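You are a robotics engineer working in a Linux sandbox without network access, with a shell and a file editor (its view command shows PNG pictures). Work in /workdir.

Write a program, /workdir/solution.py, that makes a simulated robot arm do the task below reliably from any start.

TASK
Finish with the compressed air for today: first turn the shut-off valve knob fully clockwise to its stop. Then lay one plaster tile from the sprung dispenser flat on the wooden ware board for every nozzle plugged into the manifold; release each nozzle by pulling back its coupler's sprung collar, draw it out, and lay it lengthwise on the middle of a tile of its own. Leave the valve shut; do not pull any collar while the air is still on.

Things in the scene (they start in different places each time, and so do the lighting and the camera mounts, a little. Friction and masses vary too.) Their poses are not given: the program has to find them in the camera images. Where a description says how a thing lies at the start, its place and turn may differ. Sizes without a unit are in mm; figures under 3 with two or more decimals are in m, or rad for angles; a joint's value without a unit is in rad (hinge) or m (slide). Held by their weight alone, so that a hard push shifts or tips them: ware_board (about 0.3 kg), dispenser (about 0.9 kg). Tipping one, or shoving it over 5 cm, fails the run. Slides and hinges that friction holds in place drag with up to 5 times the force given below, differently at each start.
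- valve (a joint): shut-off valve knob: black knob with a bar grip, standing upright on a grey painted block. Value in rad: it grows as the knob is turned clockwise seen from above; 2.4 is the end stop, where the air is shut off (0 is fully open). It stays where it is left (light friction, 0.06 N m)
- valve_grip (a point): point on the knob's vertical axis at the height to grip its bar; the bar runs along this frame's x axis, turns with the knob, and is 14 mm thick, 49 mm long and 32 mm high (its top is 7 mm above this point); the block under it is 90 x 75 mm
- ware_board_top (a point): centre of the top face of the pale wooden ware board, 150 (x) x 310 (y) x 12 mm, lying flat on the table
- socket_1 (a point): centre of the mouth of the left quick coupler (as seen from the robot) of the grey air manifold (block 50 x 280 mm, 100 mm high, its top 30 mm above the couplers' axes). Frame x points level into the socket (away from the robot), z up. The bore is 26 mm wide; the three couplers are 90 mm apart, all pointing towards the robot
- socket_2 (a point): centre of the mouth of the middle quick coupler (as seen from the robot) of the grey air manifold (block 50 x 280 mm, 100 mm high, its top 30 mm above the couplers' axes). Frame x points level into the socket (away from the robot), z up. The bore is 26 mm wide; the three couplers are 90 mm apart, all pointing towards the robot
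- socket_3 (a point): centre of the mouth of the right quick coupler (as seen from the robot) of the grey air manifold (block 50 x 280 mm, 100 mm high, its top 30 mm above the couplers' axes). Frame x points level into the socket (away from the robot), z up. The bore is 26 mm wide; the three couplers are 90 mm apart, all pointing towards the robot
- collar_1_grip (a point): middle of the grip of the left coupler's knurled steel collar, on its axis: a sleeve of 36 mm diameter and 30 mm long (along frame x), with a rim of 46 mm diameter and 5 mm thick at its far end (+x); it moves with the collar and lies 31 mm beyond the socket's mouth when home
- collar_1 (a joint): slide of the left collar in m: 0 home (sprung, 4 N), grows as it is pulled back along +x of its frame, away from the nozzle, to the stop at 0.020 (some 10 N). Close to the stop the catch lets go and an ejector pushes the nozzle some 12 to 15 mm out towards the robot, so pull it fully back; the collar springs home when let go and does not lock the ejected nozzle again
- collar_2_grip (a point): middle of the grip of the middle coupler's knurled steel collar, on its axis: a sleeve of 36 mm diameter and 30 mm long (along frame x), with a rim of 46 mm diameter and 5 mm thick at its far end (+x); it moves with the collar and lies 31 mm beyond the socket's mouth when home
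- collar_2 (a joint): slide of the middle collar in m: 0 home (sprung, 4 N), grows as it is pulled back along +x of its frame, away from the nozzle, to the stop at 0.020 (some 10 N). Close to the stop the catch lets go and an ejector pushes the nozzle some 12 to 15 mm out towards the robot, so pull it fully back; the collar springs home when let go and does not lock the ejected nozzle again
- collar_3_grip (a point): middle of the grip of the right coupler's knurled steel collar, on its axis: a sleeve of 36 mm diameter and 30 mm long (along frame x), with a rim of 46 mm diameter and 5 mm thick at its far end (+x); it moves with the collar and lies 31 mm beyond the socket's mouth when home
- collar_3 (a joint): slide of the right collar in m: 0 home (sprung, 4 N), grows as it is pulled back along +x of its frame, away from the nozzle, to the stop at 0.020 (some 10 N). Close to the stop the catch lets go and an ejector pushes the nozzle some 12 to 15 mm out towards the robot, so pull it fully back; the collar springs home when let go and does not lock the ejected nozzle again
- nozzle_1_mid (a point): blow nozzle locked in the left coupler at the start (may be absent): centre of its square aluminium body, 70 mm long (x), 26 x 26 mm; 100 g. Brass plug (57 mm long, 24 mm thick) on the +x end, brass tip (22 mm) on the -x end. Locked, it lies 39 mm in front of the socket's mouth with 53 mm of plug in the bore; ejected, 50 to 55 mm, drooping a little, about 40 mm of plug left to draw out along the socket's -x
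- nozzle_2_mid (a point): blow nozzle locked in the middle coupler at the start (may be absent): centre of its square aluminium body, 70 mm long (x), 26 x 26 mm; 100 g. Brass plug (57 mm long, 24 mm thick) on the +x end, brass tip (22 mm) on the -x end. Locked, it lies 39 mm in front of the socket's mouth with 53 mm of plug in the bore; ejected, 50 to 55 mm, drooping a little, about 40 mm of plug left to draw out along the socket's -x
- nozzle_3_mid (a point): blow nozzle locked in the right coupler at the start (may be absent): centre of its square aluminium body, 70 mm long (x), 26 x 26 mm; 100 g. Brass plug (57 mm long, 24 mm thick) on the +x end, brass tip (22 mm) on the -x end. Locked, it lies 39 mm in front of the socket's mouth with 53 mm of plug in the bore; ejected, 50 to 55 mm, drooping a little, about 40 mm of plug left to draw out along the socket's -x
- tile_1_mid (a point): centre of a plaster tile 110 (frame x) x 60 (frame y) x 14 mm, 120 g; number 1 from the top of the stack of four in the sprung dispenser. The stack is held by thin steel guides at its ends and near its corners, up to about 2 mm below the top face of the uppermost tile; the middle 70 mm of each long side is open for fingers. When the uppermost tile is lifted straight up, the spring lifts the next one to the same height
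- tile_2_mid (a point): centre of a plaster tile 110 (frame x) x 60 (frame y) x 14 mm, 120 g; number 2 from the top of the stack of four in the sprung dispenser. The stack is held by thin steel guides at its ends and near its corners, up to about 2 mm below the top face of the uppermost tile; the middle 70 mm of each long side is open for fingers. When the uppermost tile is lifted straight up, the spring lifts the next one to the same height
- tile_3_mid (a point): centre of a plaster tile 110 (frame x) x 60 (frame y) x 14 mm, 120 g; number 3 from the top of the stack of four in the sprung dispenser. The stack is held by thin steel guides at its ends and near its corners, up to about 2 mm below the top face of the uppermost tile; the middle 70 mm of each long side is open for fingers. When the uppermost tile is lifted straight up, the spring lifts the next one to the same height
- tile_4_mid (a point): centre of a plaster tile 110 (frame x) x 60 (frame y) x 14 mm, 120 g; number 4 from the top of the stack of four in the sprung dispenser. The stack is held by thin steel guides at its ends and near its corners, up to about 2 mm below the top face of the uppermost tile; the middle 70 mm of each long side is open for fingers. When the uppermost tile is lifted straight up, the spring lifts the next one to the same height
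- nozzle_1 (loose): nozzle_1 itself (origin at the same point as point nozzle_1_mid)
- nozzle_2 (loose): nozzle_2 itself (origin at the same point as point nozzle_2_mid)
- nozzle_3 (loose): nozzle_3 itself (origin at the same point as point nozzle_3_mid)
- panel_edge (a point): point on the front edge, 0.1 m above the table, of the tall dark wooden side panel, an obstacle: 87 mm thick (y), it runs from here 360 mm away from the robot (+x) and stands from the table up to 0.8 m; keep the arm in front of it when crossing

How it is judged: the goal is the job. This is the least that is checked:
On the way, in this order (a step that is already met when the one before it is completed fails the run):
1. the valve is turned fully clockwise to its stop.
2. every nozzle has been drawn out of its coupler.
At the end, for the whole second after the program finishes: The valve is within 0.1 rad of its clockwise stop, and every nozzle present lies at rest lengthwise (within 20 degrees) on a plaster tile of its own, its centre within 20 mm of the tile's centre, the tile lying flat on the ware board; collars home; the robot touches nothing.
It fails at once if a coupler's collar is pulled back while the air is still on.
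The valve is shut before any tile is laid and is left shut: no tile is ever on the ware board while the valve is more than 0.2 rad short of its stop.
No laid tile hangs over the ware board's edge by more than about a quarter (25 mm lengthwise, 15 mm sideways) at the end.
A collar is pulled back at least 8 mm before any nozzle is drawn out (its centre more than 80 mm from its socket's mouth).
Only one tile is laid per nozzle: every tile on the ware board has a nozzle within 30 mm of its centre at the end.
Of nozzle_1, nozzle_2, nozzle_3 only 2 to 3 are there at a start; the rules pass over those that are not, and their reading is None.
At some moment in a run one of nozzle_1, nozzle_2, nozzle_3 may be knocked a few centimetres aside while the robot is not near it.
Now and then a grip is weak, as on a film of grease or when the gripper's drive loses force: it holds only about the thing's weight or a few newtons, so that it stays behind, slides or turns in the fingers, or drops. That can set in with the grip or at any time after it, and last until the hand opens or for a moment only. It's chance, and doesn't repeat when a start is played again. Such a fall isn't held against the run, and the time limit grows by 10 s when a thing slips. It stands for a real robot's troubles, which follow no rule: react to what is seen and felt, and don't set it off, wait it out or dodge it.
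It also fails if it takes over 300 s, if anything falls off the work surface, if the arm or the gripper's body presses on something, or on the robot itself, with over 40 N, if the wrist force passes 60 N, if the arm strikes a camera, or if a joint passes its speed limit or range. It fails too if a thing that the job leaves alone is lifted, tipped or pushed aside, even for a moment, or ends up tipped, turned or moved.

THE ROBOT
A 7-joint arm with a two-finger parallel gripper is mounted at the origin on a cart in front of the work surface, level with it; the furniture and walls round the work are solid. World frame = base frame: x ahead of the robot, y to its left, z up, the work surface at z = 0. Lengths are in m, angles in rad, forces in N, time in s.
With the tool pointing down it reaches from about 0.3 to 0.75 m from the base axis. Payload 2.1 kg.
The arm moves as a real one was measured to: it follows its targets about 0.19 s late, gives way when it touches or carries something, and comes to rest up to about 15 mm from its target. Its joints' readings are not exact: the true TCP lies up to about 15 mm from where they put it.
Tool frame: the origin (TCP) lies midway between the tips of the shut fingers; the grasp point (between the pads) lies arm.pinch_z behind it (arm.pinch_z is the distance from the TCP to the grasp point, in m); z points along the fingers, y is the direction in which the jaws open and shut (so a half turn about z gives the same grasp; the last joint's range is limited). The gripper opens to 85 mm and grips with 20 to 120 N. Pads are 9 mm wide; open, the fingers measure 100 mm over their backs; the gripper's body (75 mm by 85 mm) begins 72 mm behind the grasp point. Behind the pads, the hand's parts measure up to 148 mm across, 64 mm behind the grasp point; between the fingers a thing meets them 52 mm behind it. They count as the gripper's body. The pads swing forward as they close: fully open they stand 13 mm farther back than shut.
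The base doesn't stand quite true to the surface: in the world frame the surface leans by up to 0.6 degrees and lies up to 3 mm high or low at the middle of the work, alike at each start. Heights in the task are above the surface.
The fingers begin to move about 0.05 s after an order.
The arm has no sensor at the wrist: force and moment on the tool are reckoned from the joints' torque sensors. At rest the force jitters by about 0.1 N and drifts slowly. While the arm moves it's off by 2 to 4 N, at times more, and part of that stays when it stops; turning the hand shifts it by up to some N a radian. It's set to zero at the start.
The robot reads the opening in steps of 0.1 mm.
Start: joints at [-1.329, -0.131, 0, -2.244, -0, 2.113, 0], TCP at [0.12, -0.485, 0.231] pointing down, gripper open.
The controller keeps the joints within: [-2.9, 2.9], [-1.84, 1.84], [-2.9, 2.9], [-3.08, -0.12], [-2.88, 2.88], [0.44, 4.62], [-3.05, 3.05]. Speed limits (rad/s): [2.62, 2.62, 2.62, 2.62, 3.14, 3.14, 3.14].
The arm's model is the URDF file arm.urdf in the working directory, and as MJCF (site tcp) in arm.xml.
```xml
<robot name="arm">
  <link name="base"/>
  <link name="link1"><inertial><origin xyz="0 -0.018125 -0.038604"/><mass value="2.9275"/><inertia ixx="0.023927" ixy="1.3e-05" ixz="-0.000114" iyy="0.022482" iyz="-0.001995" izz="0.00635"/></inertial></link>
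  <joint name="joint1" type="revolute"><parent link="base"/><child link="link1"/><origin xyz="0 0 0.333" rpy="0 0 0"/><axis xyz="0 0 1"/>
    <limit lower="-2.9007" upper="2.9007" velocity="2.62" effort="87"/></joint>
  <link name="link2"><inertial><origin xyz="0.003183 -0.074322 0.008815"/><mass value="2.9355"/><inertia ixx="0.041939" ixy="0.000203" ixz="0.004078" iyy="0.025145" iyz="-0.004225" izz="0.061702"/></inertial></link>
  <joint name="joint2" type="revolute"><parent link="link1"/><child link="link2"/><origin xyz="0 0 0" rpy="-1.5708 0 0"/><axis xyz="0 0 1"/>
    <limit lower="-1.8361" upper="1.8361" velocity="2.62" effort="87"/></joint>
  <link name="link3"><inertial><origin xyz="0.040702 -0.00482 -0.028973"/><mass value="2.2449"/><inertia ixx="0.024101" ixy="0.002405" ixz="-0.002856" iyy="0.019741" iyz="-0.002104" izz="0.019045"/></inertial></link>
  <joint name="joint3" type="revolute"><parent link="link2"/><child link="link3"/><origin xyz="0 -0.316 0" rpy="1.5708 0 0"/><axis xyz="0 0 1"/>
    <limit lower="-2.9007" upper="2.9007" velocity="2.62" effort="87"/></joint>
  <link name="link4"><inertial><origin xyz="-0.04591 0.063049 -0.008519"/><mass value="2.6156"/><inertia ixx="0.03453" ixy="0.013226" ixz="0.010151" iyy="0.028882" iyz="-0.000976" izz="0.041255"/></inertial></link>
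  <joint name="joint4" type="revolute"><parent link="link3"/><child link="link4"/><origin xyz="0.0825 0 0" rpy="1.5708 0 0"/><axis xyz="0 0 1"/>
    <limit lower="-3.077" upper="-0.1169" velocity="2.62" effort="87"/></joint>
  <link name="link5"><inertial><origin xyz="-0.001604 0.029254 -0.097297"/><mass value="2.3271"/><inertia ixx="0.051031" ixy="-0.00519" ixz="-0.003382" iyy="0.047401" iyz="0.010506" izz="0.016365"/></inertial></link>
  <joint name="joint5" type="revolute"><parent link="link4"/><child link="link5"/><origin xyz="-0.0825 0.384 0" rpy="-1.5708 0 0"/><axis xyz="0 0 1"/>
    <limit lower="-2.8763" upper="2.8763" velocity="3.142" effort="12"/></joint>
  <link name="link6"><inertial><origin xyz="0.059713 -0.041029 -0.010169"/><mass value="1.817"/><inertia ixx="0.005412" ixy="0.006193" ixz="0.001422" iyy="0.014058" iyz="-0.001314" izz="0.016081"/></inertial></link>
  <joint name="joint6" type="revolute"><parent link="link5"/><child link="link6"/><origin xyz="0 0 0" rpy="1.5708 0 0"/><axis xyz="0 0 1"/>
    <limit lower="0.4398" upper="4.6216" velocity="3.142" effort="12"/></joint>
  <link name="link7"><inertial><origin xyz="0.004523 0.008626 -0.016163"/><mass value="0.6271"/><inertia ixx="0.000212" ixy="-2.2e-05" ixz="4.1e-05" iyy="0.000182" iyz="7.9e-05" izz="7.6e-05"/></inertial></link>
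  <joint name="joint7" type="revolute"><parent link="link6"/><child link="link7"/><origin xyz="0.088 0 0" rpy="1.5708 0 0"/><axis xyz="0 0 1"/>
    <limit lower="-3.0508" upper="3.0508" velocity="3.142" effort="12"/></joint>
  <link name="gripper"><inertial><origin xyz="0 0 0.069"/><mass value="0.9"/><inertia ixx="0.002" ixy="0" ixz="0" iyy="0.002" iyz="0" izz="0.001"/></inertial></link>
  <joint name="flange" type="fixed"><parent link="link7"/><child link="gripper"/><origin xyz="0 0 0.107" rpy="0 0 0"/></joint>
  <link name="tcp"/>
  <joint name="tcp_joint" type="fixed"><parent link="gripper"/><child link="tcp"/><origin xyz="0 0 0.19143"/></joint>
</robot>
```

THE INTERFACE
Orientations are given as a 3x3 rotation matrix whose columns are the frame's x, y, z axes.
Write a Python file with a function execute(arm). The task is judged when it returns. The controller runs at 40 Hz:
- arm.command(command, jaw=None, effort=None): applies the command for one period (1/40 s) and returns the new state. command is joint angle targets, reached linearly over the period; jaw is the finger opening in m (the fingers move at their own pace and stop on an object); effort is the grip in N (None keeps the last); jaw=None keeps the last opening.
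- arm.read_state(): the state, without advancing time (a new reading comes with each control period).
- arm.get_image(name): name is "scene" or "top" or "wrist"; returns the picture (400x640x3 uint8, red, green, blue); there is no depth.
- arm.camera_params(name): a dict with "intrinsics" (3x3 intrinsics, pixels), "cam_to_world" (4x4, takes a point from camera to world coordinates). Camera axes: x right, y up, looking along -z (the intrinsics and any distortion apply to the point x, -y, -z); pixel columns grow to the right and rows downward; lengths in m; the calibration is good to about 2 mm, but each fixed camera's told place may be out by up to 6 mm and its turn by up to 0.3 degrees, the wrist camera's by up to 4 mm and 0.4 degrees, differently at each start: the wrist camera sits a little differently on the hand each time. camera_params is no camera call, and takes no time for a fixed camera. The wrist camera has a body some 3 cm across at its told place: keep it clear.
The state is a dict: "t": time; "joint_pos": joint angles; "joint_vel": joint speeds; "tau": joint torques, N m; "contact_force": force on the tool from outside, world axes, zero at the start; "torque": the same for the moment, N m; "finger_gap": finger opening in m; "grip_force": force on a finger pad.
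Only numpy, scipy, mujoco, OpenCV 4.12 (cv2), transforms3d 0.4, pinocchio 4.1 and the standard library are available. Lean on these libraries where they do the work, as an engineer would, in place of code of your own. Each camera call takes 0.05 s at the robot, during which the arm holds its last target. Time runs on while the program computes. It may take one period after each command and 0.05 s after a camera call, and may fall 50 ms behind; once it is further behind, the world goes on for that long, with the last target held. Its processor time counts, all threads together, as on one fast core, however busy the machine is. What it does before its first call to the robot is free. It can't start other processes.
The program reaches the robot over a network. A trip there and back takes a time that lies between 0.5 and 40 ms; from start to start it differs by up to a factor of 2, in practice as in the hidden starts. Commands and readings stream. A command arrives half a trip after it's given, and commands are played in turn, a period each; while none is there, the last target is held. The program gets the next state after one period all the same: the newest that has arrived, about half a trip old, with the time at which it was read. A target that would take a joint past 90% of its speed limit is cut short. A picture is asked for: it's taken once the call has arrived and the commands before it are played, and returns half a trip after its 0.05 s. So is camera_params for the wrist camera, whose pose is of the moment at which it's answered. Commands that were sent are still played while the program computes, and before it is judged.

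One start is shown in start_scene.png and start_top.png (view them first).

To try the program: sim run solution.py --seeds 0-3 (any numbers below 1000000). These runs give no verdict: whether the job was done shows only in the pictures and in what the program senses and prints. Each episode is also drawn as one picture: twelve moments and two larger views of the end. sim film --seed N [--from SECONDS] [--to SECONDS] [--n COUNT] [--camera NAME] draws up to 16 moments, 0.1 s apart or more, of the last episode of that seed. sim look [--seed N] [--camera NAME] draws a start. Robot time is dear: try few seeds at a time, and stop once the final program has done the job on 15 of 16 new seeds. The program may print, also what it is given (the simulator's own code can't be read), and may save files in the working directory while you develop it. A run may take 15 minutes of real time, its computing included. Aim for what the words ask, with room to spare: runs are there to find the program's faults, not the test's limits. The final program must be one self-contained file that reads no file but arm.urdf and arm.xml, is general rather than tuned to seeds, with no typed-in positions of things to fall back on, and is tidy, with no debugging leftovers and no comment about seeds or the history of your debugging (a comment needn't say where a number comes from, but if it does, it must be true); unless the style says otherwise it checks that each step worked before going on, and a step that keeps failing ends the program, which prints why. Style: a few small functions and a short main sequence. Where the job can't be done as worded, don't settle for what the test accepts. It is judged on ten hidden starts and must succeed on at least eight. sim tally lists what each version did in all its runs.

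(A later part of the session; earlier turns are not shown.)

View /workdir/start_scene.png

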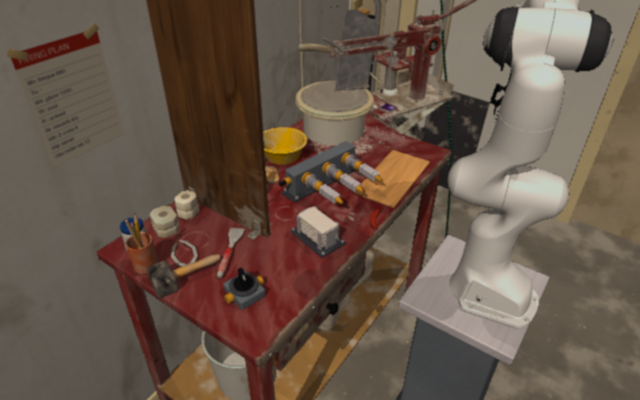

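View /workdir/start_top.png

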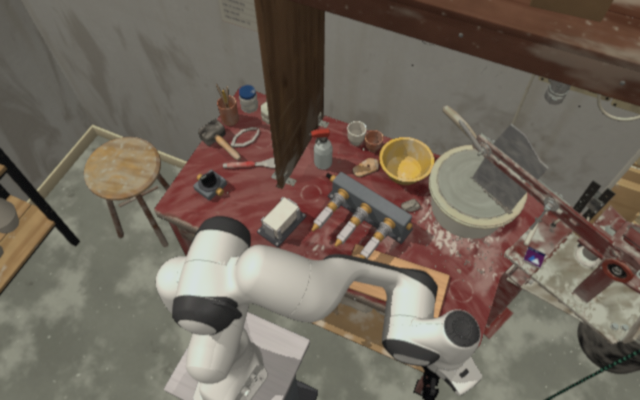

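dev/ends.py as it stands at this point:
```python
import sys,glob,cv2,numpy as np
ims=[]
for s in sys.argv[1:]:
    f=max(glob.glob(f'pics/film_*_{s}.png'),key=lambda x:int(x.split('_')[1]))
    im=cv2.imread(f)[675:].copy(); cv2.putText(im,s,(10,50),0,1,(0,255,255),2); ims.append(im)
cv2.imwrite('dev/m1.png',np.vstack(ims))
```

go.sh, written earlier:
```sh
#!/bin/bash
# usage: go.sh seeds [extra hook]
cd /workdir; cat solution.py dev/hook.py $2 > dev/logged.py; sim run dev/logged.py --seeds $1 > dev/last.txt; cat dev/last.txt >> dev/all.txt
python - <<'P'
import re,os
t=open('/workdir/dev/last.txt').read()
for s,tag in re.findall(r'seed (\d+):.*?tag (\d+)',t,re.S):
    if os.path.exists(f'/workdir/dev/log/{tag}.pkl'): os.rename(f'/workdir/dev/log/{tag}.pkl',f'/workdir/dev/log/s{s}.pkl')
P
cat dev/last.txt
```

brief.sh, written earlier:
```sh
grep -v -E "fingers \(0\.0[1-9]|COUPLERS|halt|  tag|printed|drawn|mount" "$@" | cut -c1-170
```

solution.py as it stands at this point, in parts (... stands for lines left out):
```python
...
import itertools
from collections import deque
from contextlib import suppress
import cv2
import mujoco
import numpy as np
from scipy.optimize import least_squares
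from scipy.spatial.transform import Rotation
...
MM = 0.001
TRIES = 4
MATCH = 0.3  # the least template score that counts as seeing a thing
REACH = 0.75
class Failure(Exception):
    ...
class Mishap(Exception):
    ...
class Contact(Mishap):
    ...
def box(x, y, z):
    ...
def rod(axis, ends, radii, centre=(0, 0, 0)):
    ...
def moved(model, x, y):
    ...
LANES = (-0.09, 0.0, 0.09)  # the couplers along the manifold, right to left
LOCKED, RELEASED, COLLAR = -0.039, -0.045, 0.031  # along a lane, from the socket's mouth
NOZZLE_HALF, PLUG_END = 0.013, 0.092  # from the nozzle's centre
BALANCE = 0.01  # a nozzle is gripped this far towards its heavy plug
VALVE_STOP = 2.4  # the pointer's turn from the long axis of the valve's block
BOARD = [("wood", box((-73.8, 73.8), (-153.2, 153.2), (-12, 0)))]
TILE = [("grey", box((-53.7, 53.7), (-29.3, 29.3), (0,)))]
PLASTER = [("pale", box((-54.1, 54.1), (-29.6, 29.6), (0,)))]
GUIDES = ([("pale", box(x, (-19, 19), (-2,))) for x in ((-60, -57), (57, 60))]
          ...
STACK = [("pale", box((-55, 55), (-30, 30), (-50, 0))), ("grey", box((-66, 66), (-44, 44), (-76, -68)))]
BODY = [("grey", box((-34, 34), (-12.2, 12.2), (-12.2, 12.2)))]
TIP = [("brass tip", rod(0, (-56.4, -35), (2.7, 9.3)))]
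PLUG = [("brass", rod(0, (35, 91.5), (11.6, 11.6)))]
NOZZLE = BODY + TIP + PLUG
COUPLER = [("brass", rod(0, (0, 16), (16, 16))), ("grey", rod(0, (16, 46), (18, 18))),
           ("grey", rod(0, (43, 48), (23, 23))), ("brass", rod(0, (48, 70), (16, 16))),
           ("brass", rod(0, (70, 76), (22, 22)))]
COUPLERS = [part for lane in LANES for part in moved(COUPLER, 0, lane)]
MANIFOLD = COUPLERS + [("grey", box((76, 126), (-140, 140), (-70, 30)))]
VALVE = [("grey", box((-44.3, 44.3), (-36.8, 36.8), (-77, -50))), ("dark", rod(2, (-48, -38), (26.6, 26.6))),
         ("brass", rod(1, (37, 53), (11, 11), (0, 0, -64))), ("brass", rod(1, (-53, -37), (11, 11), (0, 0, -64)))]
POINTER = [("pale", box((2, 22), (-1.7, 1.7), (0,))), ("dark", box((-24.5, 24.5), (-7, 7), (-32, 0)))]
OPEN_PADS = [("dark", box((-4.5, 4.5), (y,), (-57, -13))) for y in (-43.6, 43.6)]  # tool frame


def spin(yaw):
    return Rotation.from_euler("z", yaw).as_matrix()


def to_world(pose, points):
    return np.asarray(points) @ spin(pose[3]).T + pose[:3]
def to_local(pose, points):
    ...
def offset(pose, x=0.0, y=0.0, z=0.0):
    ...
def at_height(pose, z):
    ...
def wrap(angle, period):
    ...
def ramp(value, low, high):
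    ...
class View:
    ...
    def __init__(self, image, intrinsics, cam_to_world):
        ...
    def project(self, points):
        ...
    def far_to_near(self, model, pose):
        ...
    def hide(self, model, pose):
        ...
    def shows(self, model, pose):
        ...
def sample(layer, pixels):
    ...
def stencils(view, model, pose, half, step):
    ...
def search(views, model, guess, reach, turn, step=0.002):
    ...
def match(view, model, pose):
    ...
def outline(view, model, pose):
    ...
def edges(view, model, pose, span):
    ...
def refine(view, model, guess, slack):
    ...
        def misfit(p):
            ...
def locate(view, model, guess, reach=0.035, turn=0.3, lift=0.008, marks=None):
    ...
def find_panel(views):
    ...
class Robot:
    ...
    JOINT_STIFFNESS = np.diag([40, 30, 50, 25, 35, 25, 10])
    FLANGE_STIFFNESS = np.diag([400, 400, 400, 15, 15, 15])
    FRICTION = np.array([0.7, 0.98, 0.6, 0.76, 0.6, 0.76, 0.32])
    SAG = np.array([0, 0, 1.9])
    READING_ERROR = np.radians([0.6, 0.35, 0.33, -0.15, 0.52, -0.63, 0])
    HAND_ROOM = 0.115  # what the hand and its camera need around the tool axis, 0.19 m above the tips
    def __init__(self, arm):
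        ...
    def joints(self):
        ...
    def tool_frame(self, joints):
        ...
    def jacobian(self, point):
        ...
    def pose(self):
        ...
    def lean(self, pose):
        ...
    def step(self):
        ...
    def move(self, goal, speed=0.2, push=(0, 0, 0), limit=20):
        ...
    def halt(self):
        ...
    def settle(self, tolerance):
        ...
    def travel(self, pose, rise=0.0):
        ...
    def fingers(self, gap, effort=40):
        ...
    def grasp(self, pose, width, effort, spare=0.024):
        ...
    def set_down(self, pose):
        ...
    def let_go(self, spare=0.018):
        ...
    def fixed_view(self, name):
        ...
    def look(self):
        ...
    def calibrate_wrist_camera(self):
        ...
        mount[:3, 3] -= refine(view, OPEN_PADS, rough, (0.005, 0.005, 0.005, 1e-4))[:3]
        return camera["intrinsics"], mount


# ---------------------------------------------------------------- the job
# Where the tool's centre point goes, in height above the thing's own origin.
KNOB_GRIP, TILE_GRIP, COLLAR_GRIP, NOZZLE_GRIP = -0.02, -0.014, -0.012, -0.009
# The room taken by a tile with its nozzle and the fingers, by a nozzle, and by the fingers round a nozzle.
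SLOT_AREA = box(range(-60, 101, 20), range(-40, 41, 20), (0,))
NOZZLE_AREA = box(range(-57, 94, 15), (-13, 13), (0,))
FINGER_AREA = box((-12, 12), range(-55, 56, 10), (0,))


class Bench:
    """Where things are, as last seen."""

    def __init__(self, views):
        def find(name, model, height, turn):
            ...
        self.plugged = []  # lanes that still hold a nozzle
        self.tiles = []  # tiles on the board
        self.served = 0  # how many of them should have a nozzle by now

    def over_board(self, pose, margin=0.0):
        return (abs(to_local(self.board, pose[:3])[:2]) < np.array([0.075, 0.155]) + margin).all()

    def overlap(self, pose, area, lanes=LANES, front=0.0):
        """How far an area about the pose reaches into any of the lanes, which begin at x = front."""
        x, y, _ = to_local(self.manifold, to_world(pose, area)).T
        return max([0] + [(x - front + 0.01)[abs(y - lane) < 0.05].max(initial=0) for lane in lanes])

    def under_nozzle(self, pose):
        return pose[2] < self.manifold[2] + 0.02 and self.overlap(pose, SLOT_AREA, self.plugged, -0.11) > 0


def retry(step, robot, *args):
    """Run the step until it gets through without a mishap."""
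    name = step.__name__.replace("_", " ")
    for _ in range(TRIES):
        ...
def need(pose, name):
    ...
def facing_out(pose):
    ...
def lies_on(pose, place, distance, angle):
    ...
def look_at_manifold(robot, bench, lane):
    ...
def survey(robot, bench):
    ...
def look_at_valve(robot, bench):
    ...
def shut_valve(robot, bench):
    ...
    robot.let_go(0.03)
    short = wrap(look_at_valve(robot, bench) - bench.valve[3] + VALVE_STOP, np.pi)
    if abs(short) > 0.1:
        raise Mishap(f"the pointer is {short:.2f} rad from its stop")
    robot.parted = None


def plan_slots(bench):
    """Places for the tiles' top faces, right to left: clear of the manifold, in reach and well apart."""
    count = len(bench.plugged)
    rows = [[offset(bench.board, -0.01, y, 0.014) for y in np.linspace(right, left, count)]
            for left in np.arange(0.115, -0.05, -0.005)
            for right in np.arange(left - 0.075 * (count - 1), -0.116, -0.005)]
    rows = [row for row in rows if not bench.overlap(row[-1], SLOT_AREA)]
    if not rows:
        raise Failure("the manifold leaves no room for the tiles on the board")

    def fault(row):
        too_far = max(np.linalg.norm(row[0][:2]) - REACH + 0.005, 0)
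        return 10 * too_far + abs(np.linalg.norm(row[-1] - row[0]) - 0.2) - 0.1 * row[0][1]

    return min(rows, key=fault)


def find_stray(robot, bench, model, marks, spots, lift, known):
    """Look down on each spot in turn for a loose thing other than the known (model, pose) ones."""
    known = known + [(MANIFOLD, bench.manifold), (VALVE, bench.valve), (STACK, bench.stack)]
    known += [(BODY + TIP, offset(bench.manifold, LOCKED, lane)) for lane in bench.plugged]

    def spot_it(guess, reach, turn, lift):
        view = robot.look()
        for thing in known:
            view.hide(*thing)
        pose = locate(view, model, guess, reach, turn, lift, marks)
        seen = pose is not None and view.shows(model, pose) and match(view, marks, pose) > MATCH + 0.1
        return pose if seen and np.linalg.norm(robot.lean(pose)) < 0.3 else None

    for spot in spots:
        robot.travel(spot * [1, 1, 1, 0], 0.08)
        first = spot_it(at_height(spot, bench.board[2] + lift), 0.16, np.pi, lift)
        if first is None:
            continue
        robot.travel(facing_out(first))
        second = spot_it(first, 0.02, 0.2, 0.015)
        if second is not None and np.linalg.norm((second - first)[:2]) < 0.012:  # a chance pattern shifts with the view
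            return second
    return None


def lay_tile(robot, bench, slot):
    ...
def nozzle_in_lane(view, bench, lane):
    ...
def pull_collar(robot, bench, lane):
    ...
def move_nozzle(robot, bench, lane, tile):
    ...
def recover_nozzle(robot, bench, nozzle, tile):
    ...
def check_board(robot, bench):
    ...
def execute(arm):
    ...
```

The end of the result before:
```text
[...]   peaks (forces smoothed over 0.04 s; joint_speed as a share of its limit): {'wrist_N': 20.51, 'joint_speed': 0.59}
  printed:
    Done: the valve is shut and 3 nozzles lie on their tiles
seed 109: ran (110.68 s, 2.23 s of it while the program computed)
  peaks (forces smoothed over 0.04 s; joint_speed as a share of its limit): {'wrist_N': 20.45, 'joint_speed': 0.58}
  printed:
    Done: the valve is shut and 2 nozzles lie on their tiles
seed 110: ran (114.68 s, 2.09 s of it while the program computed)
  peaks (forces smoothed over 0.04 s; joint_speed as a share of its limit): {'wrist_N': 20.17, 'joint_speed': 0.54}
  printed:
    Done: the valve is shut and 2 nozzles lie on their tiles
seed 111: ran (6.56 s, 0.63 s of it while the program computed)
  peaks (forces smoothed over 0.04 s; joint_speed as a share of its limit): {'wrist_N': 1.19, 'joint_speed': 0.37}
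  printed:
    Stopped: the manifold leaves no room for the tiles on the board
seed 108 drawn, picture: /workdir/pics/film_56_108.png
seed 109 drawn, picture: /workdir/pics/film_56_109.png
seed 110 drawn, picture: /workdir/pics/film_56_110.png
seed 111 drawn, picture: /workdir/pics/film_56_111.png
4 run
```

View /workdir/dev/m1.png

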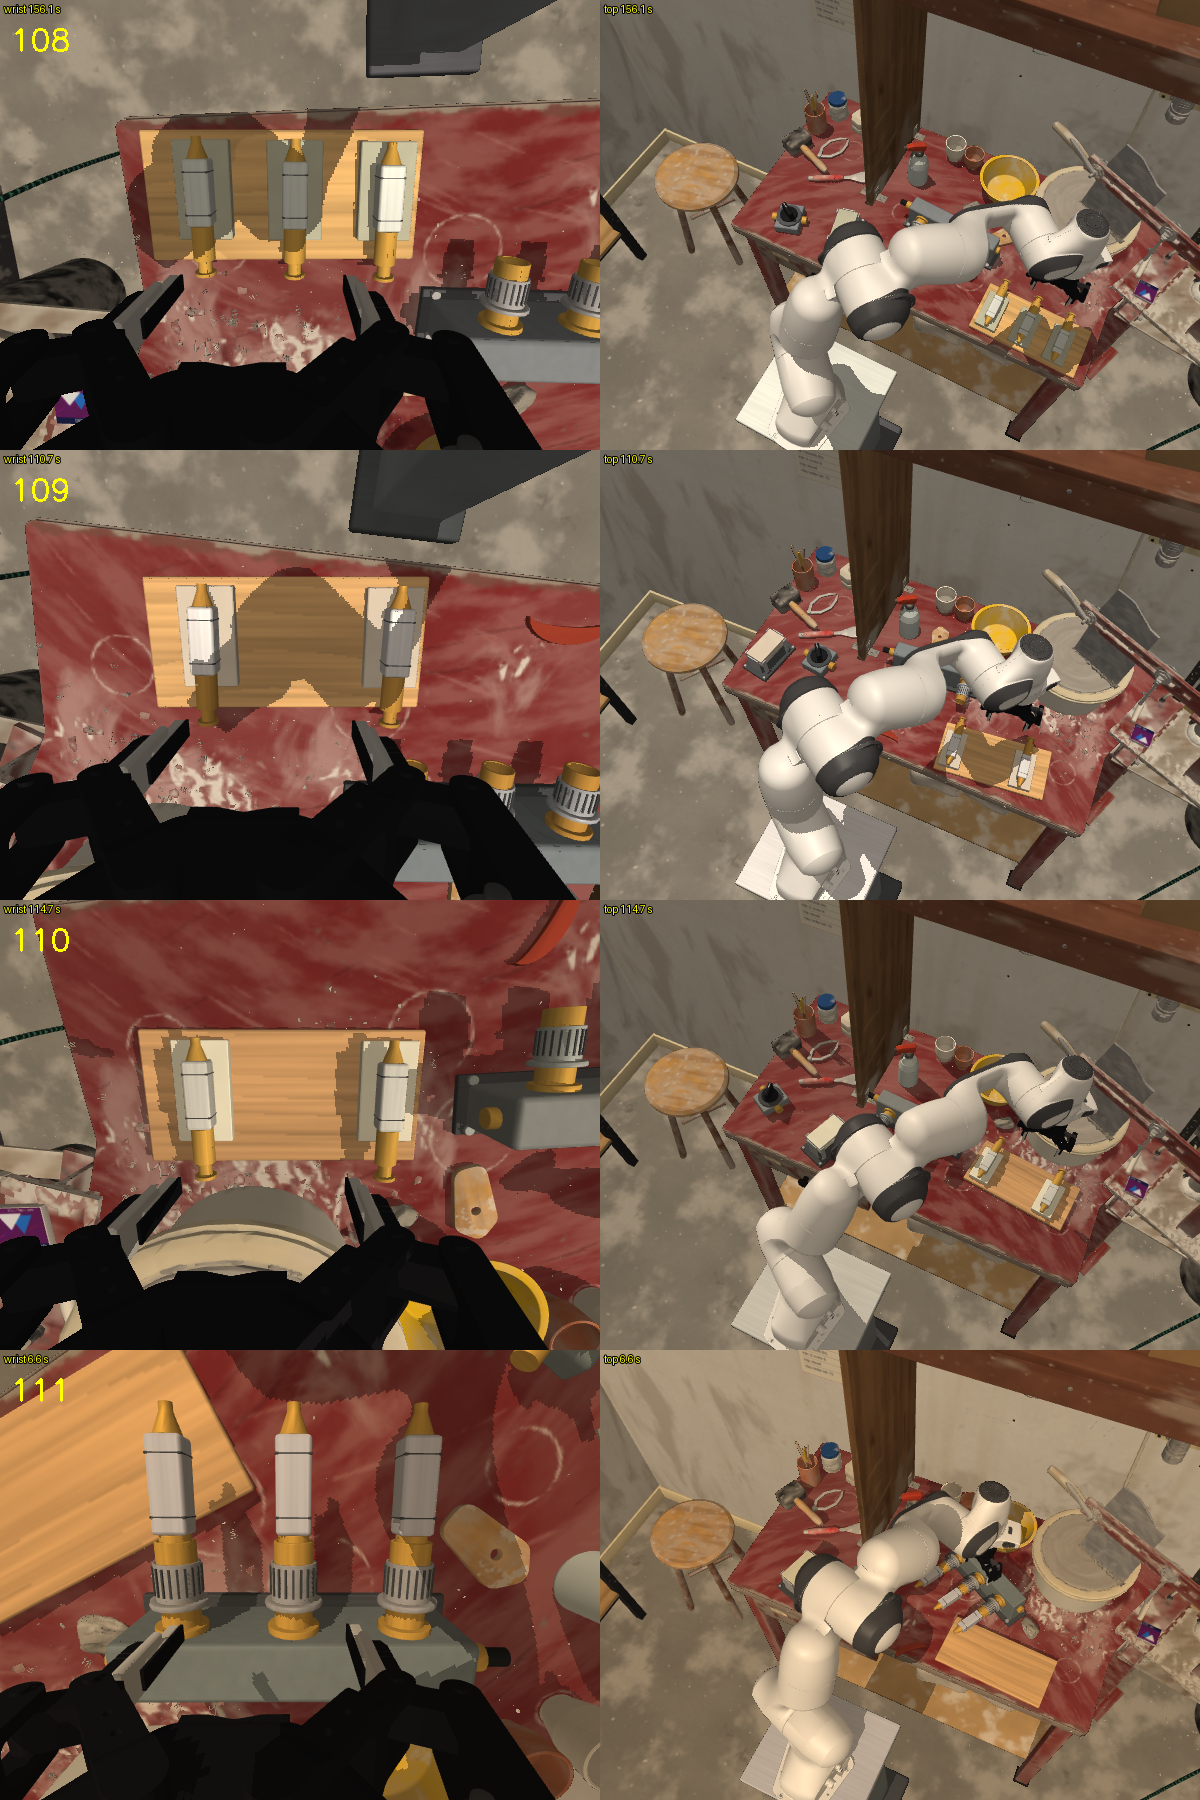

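```bash
cd /workdir && cp solution.py dev/v12.py && python - <<'P'
s=open('solution.py').read()
def rep(a,b):
    global s
    assert s.count(a)==1,a
    s=s.replace(a,b)
rep('''# The room taken by a tile with its nozzle and the fingers, by a nozzle, and by the fingers round a nozzle.
SLOT_AREA = box(range(-60, 101, 20), range(-40, 41, 20), (0,))
NOZZLE_AREA = box(range(-57, 94, 15), (-13, 13), (0,))
FINGER_AREA = box((-12, 12), range(-55, 56, 10), (0,))
''','''# The room, seen from above, taken by a nozzle, by the fingers round it, and by laying a tile and its nozzle.
NOZZLE_AREA = box(range(-57, 94, 15), (-13, 13), (0,))
FINGER_AREA = box((-12, 12), range(-55, 56, 10), (0,))
SLOT_AREA = np.vstack([NOZZLE_AREA, box((-55, 55), (-30, 0, 30), (0,)), box((-20, 30), range(-75, 76, 25), (0,))])
''')
rep('''    def overlap(self, pose, area, lanes=LANES, front=0.0):
        """How far an area about the pose reaches into any of the lanes, which begin at x = front."""
        x, y, _ = to_local(self.manifold, to_world(pose, area)).T
        return max([0] + [(x - front + 0.01)[abs(y - lane) < 0.05].max(initial=0) for lane in lanes])

    def under_nozzle(self, pose):
        return pose[2] < self.manifold[2] + 0.02 and self.overlap(pose, SLOT_AREA, self.plugged, -0.11) > 0
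''','''    def overlap(self, pose, area, parts=MANIFOLD):
        """How far an area about the pose reaches past the front of any of the parts (in the manifold's frame)."""
        x, y, _ = to_local(self.manifold, to_world(pose, area)).T
        bounds = [(points.min(0) - 0.01, points.max(0) + 0.01) for _, points in parts]
        return max([0] + [(x - low[0])[(low[1] < y) & (y < high[1])].max(initial=0) for low, high in bounds])

    def under_nozzle(self, pose):
        return pose[2] < self.manifold[2] + 0.02 and self.overlap(pose, SLOT_AREA, nozzles_in(self.plugged)) > 0
''')
rep('''def spin(yaw):''','''def nozzles_in(lanes):
    return [part for lane in lanes for part in moved(BODY + TIP, LOCKED, lane)]


def spin(yaw):''')
rep('''    known = known + [(MANIFOLD, bench.manifold), (VALVE, bench.valve), (STACK, bench.stack)]
    known += [(BODY + TIP, offset(bench.manifold, LOCKED, lane)) for lane in bench.plugged]
''','''    known = known + [(MANIFOLD + nozzles_in(bench.plugged), bench.manifold), (VALVE, bench.valve), (STACK, bench.stack)]
''')
a=s.index('def plan_slots'); b=s.index('def find_stray')
s=s[:a]+'''def plan_slots(bench):
    """Places for the tiles' top faces, right to left: clear of the manifold, in reach and well apart."""
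    count = len(bench.plugged)
    obstacles = [MANIFOLD + nozzles_in(bench.plugged[i:]) for i in range(count)]

    def fault(row):
        too_far = max(np.linalg.norm(row[0][:2]) - REACH + 0.005, 0)
        return 10 * too_far + abs(np.linalg.norm(row[-1] - row[0]) - 0.2) - 0.1 * row[0][1]

    for x, end in ((-0.01, 0.115), (-0.02, 0.125)):  # a little inside the board's edges, or else flush with them
        rows = [[offset(bench.board, x, y, 0.014) for y in np.linspace(right, left, count)]
                for left in np.arange(0.115, -0.05, -0.005)
                for right in np.arange(left - 0.075 * (count - 1), -end - 0.001, -0.005)]
        for row in sorted(rows, key=fault):
            if not any(bench.overlap(slot, SLOT_AREA, parts) for slot, parts in zip(row, obstacles)):
                return row
    raise Failure("the manifold leaves no room for the tiles on the board")


'''+s[b:]
open('solution.py','w').write(s)
P
awk 'length>120{print FILENAME": "FNR}' solution.py; cat dev/t3.py; PYTHONPATH=$PYTHONPATH:dev:. python dev/t3.py 2>&1 | cut -c1-220
```

```text
from show import *
np.set_printoptions(precision=3, suppress=True,linewidth=200)
for s in range(20):
    sh=pickle.load(open(f'dev/start/s{s}.pkl','rb')); V=[View(x[1],x[2]['intrinsics'],x[2]['cam_to_world']) for x in sh[:2]]
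    o=[]
    for m,z,turn in ((VALVE,.074,1.57),(STACK,.078,1.57),(MANIFOLD,.07,.8),(BOARD,.012,1.57)):
        V=[View(x[1],x[2]['intrinsics'],x[2]['cam_to_world']) for x in sh[:2]]
        p,sc=search(V,m,np.array([.5,0,z,0]),(.2,.55),turn,.004)
        for v in V: v.hide(m,p)
        p2,s2=search(V,m,np.array([.5,0,z,0]),(.2,.55),turn,.004)
        o.append(f'{p[[0,1,3]]} {sc:.2f}/{s2:.2f}')
    print(s,*o)
0 [0.404 0.36  0.554] 0.45/0.18 [ 0.456  0.172 -0.092] 0.41/0.21 [ 0.48  -0.068  0.2  ] 0.46/0.11 [ 0.46  -0.42   0.092] 0.57/0.18
1 [ 0.44   0.32  -0.369] 0.46/0.19 [0.444 0.164 0.185] 0.42/0.19 [ 0.524 -0.052  0.   ] 0.55/0.14 [ 0.44  -0.332  0.092] 0.53/0.16
2 [0.44  0.428 0.092] 0.53/0.19 [0.44  0.248 0.   ] 0.41/0.19 [ 0.54  -0.068  0.   ] 0.46/0.12 [ 0.476 -0.372  0.092] 0.56/0.16
3 [ 0.484  0.304 -0.092] 0.56/0.18 [ 0.44   0.096 -0.369] 0.52/0.20 [ 0.504 -0.096 -0.1  ] 0.51/0.15 [ 0.564 -0.428  0.   ] 0.72/0.13
4 [0.484 0.408 0.092] 0.54/0.18 [0.452 0.12  0.   ] 0.52/0.18 [ 0.596 -0.116 -0.4  ] 0.50/0.12 [ 0.464 -0.352  0.092] 0.60/0.15
5 [ 0.412  0.188 -0.092] 0.49/0.18 [ 0.444  0.34  -0.092] 0.43/0.19 [ 0.496 -0.048 -0.5  ] 0.48/0.14 [ 0.568 -0.436 -0.092] 0.63/0.14
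6 [ 0.516  0.136 -0.185] 0.47/0.16 [0.464 0.38  0.462] 0.37/0.20 [ 0.52 -0.02 -0.2 ] 0.48/0.14 [ 0.452 -0.344 -0.092] 0.54/0.12
7 [0.524 0.26  0.646] 0.49/0.22 [ 0.472  0.12  -0.277] 0.51/0.21 [ 0.508 -0.132 -0.1  ] 0.50/0.12 [ 0.444 -0.284  0.092] 0.46/0.15
8 [ 0.444  0.08  -0.462] 0.51/0.20 [ 0.456  0.36  -0.092] 0.42/0.21 [ 0.468 -0.076  0.   ] 0.54/0.11 [ 0.492 -0.416 -0.092] 0.56/0.16
9 [0.492 0.236 0.646] 0.55/0.24 [ 0.484  0.404 -0.369] 0.39/0.20 [ 0.54 -0.06  0.1 ] 0.51/0.15 [ 0.492 -0.28   0.   ] 0.52/0.14
10 [ 0.464  0.416 -0.092] 0.41/0.24 [0.468 0.272 0.369] 0.41/0.24 [ 0.48  -0.084  0.2  ] 0.60/0.12 [ 0.468 -0.408  0.092] 0.62/0.15
11 [ 0.48   0.12  -0.369] 0.58/0.18 [ 0.492  0.252 -0.185] 0.35/0.19 [ 0.476 -0.08   0.   ] 0.51/0.11 [ 0.492 -0.436  0.   ] 0.66/0.12
12 [ 0.464  0.396 -0.185] 0.39/0.19 [ 0.468  0.228 -0.185] 0.42/0.19 [ 0.528 -0.088 -0.2  ] 0.50/0.13 [ 0.544 -0.44   0.   ] 0.79/0.12
13 [ 0.492  0.264 -0.462] 0.43/0.18 [0.504 0.076 0.   ] 0.46/0.21 [ 0.532 -0.108 -0.1  ] 0.48/0.14 [ 0.452 -0.364  0.   ] 0.49/0.13
14 [0.436 0.404 0.   ] 0.42/0.19 [0.472 0.248 0.739] 0.41/0.23 [ 0.496 -0.048  0.   ] 0.58/0.14 [ 0.444 -0.436  0.   ] 0.58/0.14
15 [ 0.48   0.148 -0.092] 0.45/0.22 [0.432 0.4   0.462] 0.34/0.20 [ 0.508 -0.076 -0.1  ] 0.54/0.11 [ 0.5   -0.42  -0.092] 0.67/0.15
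16 [0.412 0.328 0.   ] 0.62/0.19 [0.452 0.2   0.554] 0.42/0.21 [ 0.484  0.    -0.3  ] 0.56/0.12 [ 0.508 -0.4    0.   ] 0.72/0.16
17 [ 0.456  0.172 -0.277] 0.54/0.19 [ 0.448  0.312 -0.277] 0.38/0.21 [ 0.536 -0.048  0.   ] 0.49/0.12 [ 0.468 -0.316  0.   ] 0.57/0.15
18 [0.416 0.188 0.185] 0.46/0.21 [0.444 0.38  0.462] 0.40/0.20 [ 0.492 -0.016 -0.3  ] 0.59/0.14 [ 0.556 -0.432  0.092] 0.79/0.15
19 [ 0.508  0.196 -0.185] 0.46/0.18 [ 0.452  0.36  -0.185] 0.35/0.20 [ 0.476 -0.064 -0.2  ] 0.54/0.12 [ 0.524 -0.432  0.   ] 0.73/0.14
```

```bash
cd /workdir && cat > dev/t8.py <<'P'
import sys,time; sys.path[:0]=['.','dev']
import numpy as np, solution as N, v12 as O
np.set_printoptions(precision=3,suppress=True)
rng=np.random.default_rng(0); n=0; fo=fn=flush=0; T=[]
while n<250:
    b=np.array([rng.uniform(.43,.58),rng.uniform(-.45,-.27),.014,rng.uniform(-.15,.15)])
    m=np.array([rng.uniform(.46,.61),rng.uniform(-.15,.01),.07,rng.uniform(-.55,.25)])
    P=N.to_local(m,N.to_world(b,N.box(range(-75,76,15),range(-155,156,10),(0,))))
    if ((P[:,0]>.03)&(P[:,0]<.17)&(abs(P[:,1])<.175)).any(): continue
    if not ((P[:,0]>-.06)&(abs(P[:,1])<.2)).any(): continue
    n+=1; pl=[[-.09,0,.09],[-.09,0,.09],[-.09,0],[0,.09],[-.09,.09]][n%5]
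    r=[]
    for M in (O,N):
        B=M.Bench.__new__(M.Bench);B.board,B.manifold,B.plugged=b,m,pl
        t=time.time()
        try: r.append(np.array([N.to_local(b,s[:3])[:2] for s in M.plan_slots(B)]))
        except M.Failure: r.append(None)
    T.append(time.time()-t)
    fo+=r[0] is None; fn+=r[1] is None; flush+=r[1] is not None and r[1][0,0]<-.015
    if r[0] is None or r[1] is None: print(b,m,pl,'old',r[0] is not None,'new',None if r[1] is None else r[1].ravel(),'depth %.3f'%P[abs(P[:,1])<.12,0].max(initial=-1))
print(n,fo,fn,flush,np.mean(T),max(T))
P
python dev/t8.py
```

```text
[ 0.452 -0.275  0.014  0.117] [ 0.583 -0.073  0.07  -0.364] [-0.09, 0, 0.09] old False new [-0.01  -0.085 -0.01   0.015 -0.01   0.115] depth -0.028
[ 0.457 -0.311  0.014 -0.145] [ 0.545 -0.119  0.07   0.063] [-0.09, 0, 0.09] old False new [-0.01  -0.115 -0.01  -0.02  -0.01   0.075] depth 0.006
[ 0.476 -0.285  0.014 -0.093] [ 0.594 -0.125  0.07  -0.313] [-0.09, 0, 0.09] old False new [-0.01  -0.115 -0.01  -0.038 -0.01   0.04 ] depth -0.002
[ 0.544 -0.277  0.014  0.104] [ 0.583 -0.074  0.07   0.038] [-0.09, 0, 0.09] old False new [-0.01  -0.115 -0.01  -0.033 -0.01   0.05 ] depth 0.023
[ 0.444 -0.327  0.014 -0.002] [ 0.583 -0.121  0.07  -0.406] [-0.09, 0, 0.09] old False new [-0.01  -0.085 -0.01   0.015 -0.01   0.115] depth -0.019
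[ 0.577 -0.323  0.014  0.067] [ 0.606 -0.12   0.07   0.169] [-0.09, 0, 0.09] old False new [-0.01  -0.115 -0.01  -0.033 -0.01   0.05 ] depth 0.027
[ 0.512 -0.296  0.014  0.071] [ 0.61  -0.095  0.07  -0.137] [-0.09, 0, 0.09] old False new [-0.01  -0.115 -0.01  -0.025 -0.01   0.065] depth -0.013
[ 0.505 -0.315  0.014 -0.108] [ 0.599 -0.14   0.07   0.074] [-0.09, 0, 0.09] old False new [-0.01  -0.115 -0.01  -0.023 -0.01   0.07 ] depth -0.005
[ 0.473 -0.343  0.014  0.035] [ 0.589 -0.131  0.07  -0.226] [-0.09, 0, 0.09] old False new [-0.01  -0.085 -0.01   0.015 -0.01   0.115] depth -0.020
[ 0.464 -0.311  0.014  0.078] [ 0.56  -0.143  0.07  -0.199] [-0.09, 0, 0.09] old False new [-0.01  -0.085 -0.01   0.015 -0.01   0.115] depth -0.000
[ 0.507 -0.296  0.014 -0.125] [ 0.596 -0.128  0.07  -0.187] [-0.09, 0, 0.09] old False new [-0.01  -0.115 -0.01  -0.035 -0.01   0.045] depth 0.014
250 11 0 0 0.031877699851989745 0.1778562068939209
```

```bash
cd /workdir && sed -i 's/P\[:,0\]>.03/P[:,0]>.055/; s/<.175/<.16/; s/n<250/n<500/; s/if r\[0\] is None or r\[1\] is None:/if r[1] is None or r[1][0,0]<-.015:/' dev/t8.py && python dev/t8.py
```

```text
[ 0.489 -0.286  0.014  0.018] [ 0.547 -0.119  0.07  -0.129] [-0.09, 0, 0.09] old False new None depth 0.032
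[ 0.487 -0.272  0.014  0.047] [ 0.502 -0.062  0.07   0.09 ] [-0.09, 0, 0.09] old False new [-0.02  -0.125 -0.02  -0.033 -0.02   0.06 ] depth 0.048
[ 0.575 -0.287  0.014  0.051] [ 0.596 -0.126  0.07  -0.001] [-0.09, 0, 0.09] old False new None depth 0.052
500 22 2 1 0.039008470058441165 0.3536038398742676
```

```bash
cd /workdir && python - <<'P'
s=open('solution.py').read()
a=s.index('def plan_slots'); b=s.index('def find_stray')
s=s[:a]+'''def plan_slots(bench):
    """Places for the tiles' top faces, right to left: clear of the manifold, in reach and well apart."""
    count = len(bench.plugged)
    obstacles = [MANIFOLD + nozzles_in(bench.plugged[i:]) for i in range(count)]
    rows = [[offset(bench.board, -0.01, y, 0.014) for y in np.linspace(right, left, count)]
            for left in np.arange(0.115, -0.05, -0.005)
            for right in np.arange(left - 0.075 * (count - 1), -0.116, -0.005)]

    def fault(row):
        too_far = max(np.linalg.norm(row[0][:2]) - REACH + 0.005, 0)
        return 10 * too_far + abs(np.linalg.norm(row[-1] - row[0]) - 0.2) - 0.1 * row[0][1]

    for row in sorted(rows, key=fault):
        if not any(bench.overlap(slot, SLOT_AREA, parts) for slot, parts in zip(row, obstacles)):
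            return row
    raise Failure("the manifold leaves no room for the tiles on the board")


'''+s[b:]
open('solution.py','w').write(s)
P
sed -n 686,751p dev/all.txt | dev/brief.sh | tail -28; PYTHONPATH=$PYTHONPATH:dev python dev/t7.py | tail -3 | cut -c1-260
```

```bash
cd /workdir && dev/go.sh 111 | dev/brief.sh; python dev/ends.py 111; sim tally | tail -3
```

View /workdir/dev/m1.png

```text
      51.8 v10 TILE [ 0.4526 -0.261   0.0322  0.113 ] d [-0.   0.5  0.9 -1.6] score 0.96 
      53.4 v11 front [ 0.5032 -0.159   0.072   0.02  ] d [21.6 -1.   2.  16.9] score 0.92 
      56.4   fingers (0.0, 60) 32.4 err [-0.2 -0.2  0.   0.7] z 0.0580 F [ 0.1  0.1 -0.6]
      61.6 v12 front [ 0.4888 -0.1596  0.0693  0.0177] d [ 7.5 -1.9 -0.3 17.1] score 0.91 
      64.9   fingers (0.0, 60) 23.6 err [-0.1 -0.7 -0.1  0.1] z 0.0579 F [ 0.6 -0.  -0.7]
      67.2 v13 front [ 0.4328 -0.1578  0.0698 -0.0286] d [ -0.5   0.6   2.9 -29.1] score 0.78 
      76.9 v14 TILE [ 0.4754 -0.4586  0.0331  0.1118] d [-0.4  1.6  0.   0.6] score 0.90 
      76.9 v14 TILE [ 0.4546 -0.2619  0.0322  0.114 ] d [ 2. -1.  0.  1.] score 0.90 
      76.9 v14 NOZZLE [ 0.4572 -0.4491  0.0461  1.0844] d [-18.2   9.5   0.  972.6] score 0.21 NONE
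    check board: a nozzle is off its tile
      76.9 STRAY SEARCH
      78.3 v15 NOZZLE [ 0.4358 -0.3874  0.0222  0.1844] d [-50.4  71.6 -15.1  73.3] score 0.71 
      80.4 v16 NOZZLE [ 0.4367 -0.3901  0.0242  0.1875] d [ 0.9 -2.7  2.   3.1] score 0.73 
      80.4 stray [ 0.4367 -0.3901  0.0242  0.1875]
      83.5   fingers (0.0, 60) 23.0 err [ 0.3 -0.   0.6  1.4] z 0.0278 F [-0.8  1.4 -1.5]
      92.4 v17 TILE [ 0.4753 -0.4586  0.0331  0.1111] d [-0.2 -0.   0.  -0.7] score 0.80 
      92.4 v17 TILE [ 0.4546 -0.2619  0.0322  0.1139] d [ 0.   0.   0.  -0.1] score 0.90 
      92.4 v17 NOZZLE [ 0.4725 -0.4577  0.0461  0.1096] d [-2.8  0.9 -0.  -1.5] score 0.68 
      94.9 v18 front [0.4966 0.0209 0.0698 0.0214] d [19.8  1.3  0.2 -5.6] score 0.91 
      97.8   fingers (0.0, 60) 32.2 err [-0.2  0.1 -0.1 -0.2] z 0.0575 F [-0.1  0.8 -0.5]
     103.1 v19 front [0.4821 0.0205 0.067  0.018 ] d [ 5.4  1.1 -2.2 -9.6] score 0.92 
     106.3   fingers (0.0, 60) 23.6 err [ 0.2 -0.5 -0.1 -0.8] z 0.0572 F [-0.1  0.8 -0.3]
     108.5 v20 front [0.4282 0.0172 0.068  0.0144] d [ -0.8  -0.3   1.7 -13.2] score 0.80 
     118.0 v21 TILE [ 0.4752 -0.4585  0.0331  0.1126] d [-0.   0.1  0.   1.6] score 0.80 
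     118.0 v21 TILE [ 0.4545 -0.2618  0.0322  0.1139] d [-0.1  0.1  0.   0.1] score 0.82 
     118.0 v21 NOZZLE [ 0.4725 -0.4576  0.0461  0.1101] d [-2.7  0.9 -0.  -2.6] score 0.68 
     118.0 v21 NOZZLE [ 0.4565 -0.2623  0.0452  0.1238] d [ 2.  -0.5  0.   9.9] score 0.64 
     118.0 end
7 10 [ 0.319 -0.15   0.113 -1.57 ] (np.float64(0.43), True, 'under', np.False_, 'board', np.True_, 'cov', 0, [0, 0, 0, 0])
7 11 None None
1 8 [ 0.284 -0.19   0.001  0.009] (np.float64(0.35), True, 'under', False, 'board', np.False_, 'cov', 0, [0, 0, 0, 0])
Traceback (most recent call last):
  File "/workdir/dev/t7.py", line 19, in <module>
    go(7,26,NOZZLE,TIP+PLUG,[.455,-.324,0,.127],.02,[],k)
    ~~^^^^^^^^^^^^^^^^^^^^^^^^^^^^^^^^^^^^^^^^^^^^^^^^^^^
  File "/workdir/dev/t7.py", line 6, in go
    L=load(seed); v=View(*L['views'][n][:3]); man=last(L,COUPLERS,n); board=last(L,BOARD,n)
                          ~~~~~~~~~~^^^
IndexError: list index out of range
```

```text
seed 111: ran (156.92 s, 3.11 s of it while the program computed)
  peaks (forces smoothed over 0.04 s; joint_speed as a share of its limit): {'wrist_N': 19.68, 'joint_speed': 0.55}
    rough [0.5952 0.1534] [0.504 0.104 0.074 0.462] [ 0.44    0.272   0.074  -0.2772] [ 0.556 -0.172  0.07  -0.5  ] [ 0.428 -0.336  0.012  0.   ]
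       3.1 v3 BOARD [ 0.4262 -0.3248  0.0172 -0.0364] d [ -1.8  11.2   5.2 -36.4] score 0.74 
       5.0 v4 front [ 0.4804 -0.2173  0.0701 -0.5197] d [ 17.9  -9.7  -3.9 -12.1] score 0.83 
       5.0 v4 front [ 0.5239 -0.139   0.0708 -0.5038] d [ 17.6 -10.1  -3.2   3.8] score 0.88 
       5.0 v4 front [ 0.5679 -0.0612  0.0707 -0.5003] d [ 17.8 -10.9  -3.3   7.3] score 0.89 
    plugged [-0.09, 0.0, 0.09] slots [np.float64(-0.115), np.float64(-0.035), np.float64(0.045)]
       9.5 v5 VALVE [0.5026 0.1222 0.0775 0.478 ] d [-1.4 18.2  3.5 16. ] score 0.68 
       9.5 valve reading 2.9918669376574236 short -1.3693252700694085
      12.7   fingers (0.0, 100) 9.3 err [ 0.1  0.4  0.1 -1.7] z 0.0576 F [-1.2  2.2  0.2]
      21.5 v6 VALVE [0.503  0.1218 0.0764 0.4765] d [ 0.4 -0.4 -1.1 -1.5] score 0.72 
      21.5 valve reading 1.2209535830807876 short 0.002889685936063202
      24.1 v7 front [ 0.4317  0.297   0.0746 -0.2688] d [-8.3 25.   0.6  8.4] score 0.73 
      27.7   fingers (0.0, 50) 56.9 err [-0.5  0.3 -0.4 -1.5] z 0.0602 F [-0.   0.4  0.7]
      40.5 v8 TILE [ 0.4126 -0.44    0.0298 -0.038 ] d [ 0.6 -0.7 -1.3 -1.7] score 0.86 
      44.2 v9 front [ 0.431   0.2975  0.0754 -0.2706] d [-0.6  0.4  1.4 -1.8] score 0.78 
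      47.1   fingers (0.0, 50) 56.8 err [-0.1 -0.3 -0.5 -0.8] z 0.0609 F [0.3 0.2 0.8]
      59.3 v10 TILE [ 0.4156 -0.3601  0.0294 -0.0368] d [ 0.6 -0.7 -1.8 -0.4] score 0.88 
      61.0 v11 front [ 0.4801 -0.2179  0.0696 -0.5072] d [16.4 -9.9  0.5 -0.6] score 0.87 
      63.9   fingers (0.0, 60) 32.5 err [-0.2  0.1 -0.3 -2.5] z 0.0568 F [ 0.2 -0.8 -1.2]
      69.3 v12 front [ 0.467  -0.2109  0.0656 -0.5084] d [ 3.3 -2.9 -3.6 -2.8] score 0.86 
      72.6   fingers (0.0, 60) 23.7 err [-0.  -0.3 -0.2 -1.7] z 0.0568 F [-0.4  0.1  0.7]
      74.8 v13 front [ 0.4216 -0.1858  0.069  -0.5071] d [-0.  -0.8  2.9 -1.5] score 0.73 
      85.0 v14 TILE [ 0.4122 -0.4393  0.0298 -0.0367] d [-0.4  0.7  0.   1.4] score 0.78 
      85.0 v14 TILE [ 0.4158 -0.3599  0.0294 -0.0353] d [0.3 0.1 0.  1.5] score 0.91 
      85.0 v14 NOZZLE [ 0.4137 -0.441   0.0428 -0.0194] d [ 1.5 -1.7  0.  17.3] score 0.67 
      88.4 v15 front [ 0.4309  0.2975  0.0754 -0.2703] d [-0.1  0.   1.4  0.3] score 0.78 
      91.2   fingers (0.0, 50) 56.8 err [-0.2 -0.1 -0.5 -1. ] z 0.0610 F [-0.  -0.2  0.2]
     102.6 v16 TILE [ 0.4189 -0.2801  0.0284 -0.0363] d [ 1.  -0.7 -2.8  0.1] score 0.86 
     104.4 v17 front [ 0.5238 -0.1391  0.0697 -0.5092] d [17.4 -9.5 -2.4 -2.3] score 0.90 
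     107.3   fingers (0.0, 60) 32.2 err [ 0.   1.  -0.1 -0.6] z 0.0600 F [-0.3 -0.1 -1. ]
     112.6 v18 front [ 0.5109 -0.1321  0.0669 -0.5109] d [ 4.6 -2.4 -4.7 -3.5] score 0.92 
     116.5   fingers (0.0, 60) 23.5 err [ 0.3  0.7 -0.1 -0. ] z 0.0596 F [-0.3  1.  -0.5]
     118.7 v19 front [ 0.4645 -0.1065  0.0683 -0.5184] d [ -0.2  -0.9  -0.4 -11. ] score 0.76 
     128.5 v20 TILE [ 0.4121 -0.4392  0.0298 -0.0358] d [-0.1  0.   0.   0.8] score 0.78 
     128.5 v20 TILE [ 0.4156 -0.3599  0.0294 -0.0356] d [-0.2  0.   0.  -0.3] score 0.82 
     128.5 v20 TILE [ 0.4191 -0.2801  0.0284 -0.0396] d [ 0.3  0.1  0.  -3.3] score 0.91 
     128.5 v20 NOZZLE [ 0.4135 -0.4408  0.0428 -0.0203] d [ 1.4 -1.6 -0.  15.5] score 0.66 
     128.5 v20 NOZZLE [ 0.4175 -0.3609  0.0424 -0.0231] d [ 1.8 -1.   0.  12.5] score 0.66 
     131.1 v21 front [ 0.5685 -0.0593  0.0713 -0.5206] d [ 18.4  -9.7  -1.6 -17.2] score 0.85 
     134.0   fingers (0.0, 60) 32.1 err [-0.3 -0.4  0.  -1.8] z 0.0609 F [-1.2  0.3 -2.5]
     139.3 v22 front [ 0.5556 -0.0531  0.0684 -0.513 ] d [ 5.4 -3.6 -4.5 -9.2] score 0.87 
     143.3   fingers (0.0, 60) 23.3 err [ 0.   0.4 -0.1 -0.7] z 0.0610 F [-0.8  1.4 -0.7]
     145.6 v23 front [ 0.5077 -0.0264  0.0682 -0.5261] d [ -0.5  -0.4  -1.9 -22.2] score 0.78 
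     155.1 v24 TILE [ 0.4121 -0.4388  0.0298 -0.0354] d [-0.1  0.4  0.   0.4] score 0.78 
     155.1 v24 TILE [ 0.4153 -0.3596  0.0294 -0.0354] d [-0.3  0.3  0.   0.2] score 0.83 
     155.1 v24 TILE [ 0.4185 -0.28    0.0284 -0.0384] d [-0.6  0.   0.   1.2] score 0.83 
     155.1 v24 NOZZLE [ 0.4133 -0.4403  0.0428 -0.0207] d [ 1.2 -1.5 -0.  14.8] score 0.67 
     155.1 v24 NOZZLE [ 0.4169 -0.3597  0.0424 -0.0314] d [ 1.6 -0.1  0.   4. ] score 0.66 
     155.1 v24 NOZZLE [ 0.4205 -0.2806  0.0414 -0.0457] d [ 2.1 -0.6  0.  -7.3] score 0.64 
    Done: the valve is shut and 3 nozzles lie on their tiles
     155.1 end
1 run
version 12, solution.py: 12 runs, on seeds 100-111; peak wrist force 21 N, highest fall 1 mm, largest shift of a thing to be left alone 0 mm
version 13, dev/logged.py: 1 runs, on seeds 111; peak wrist force 20 N, highest fall 0 mm, largest shift of a thing to be left alone 0 mm
The program as it stands hasn't run.
```

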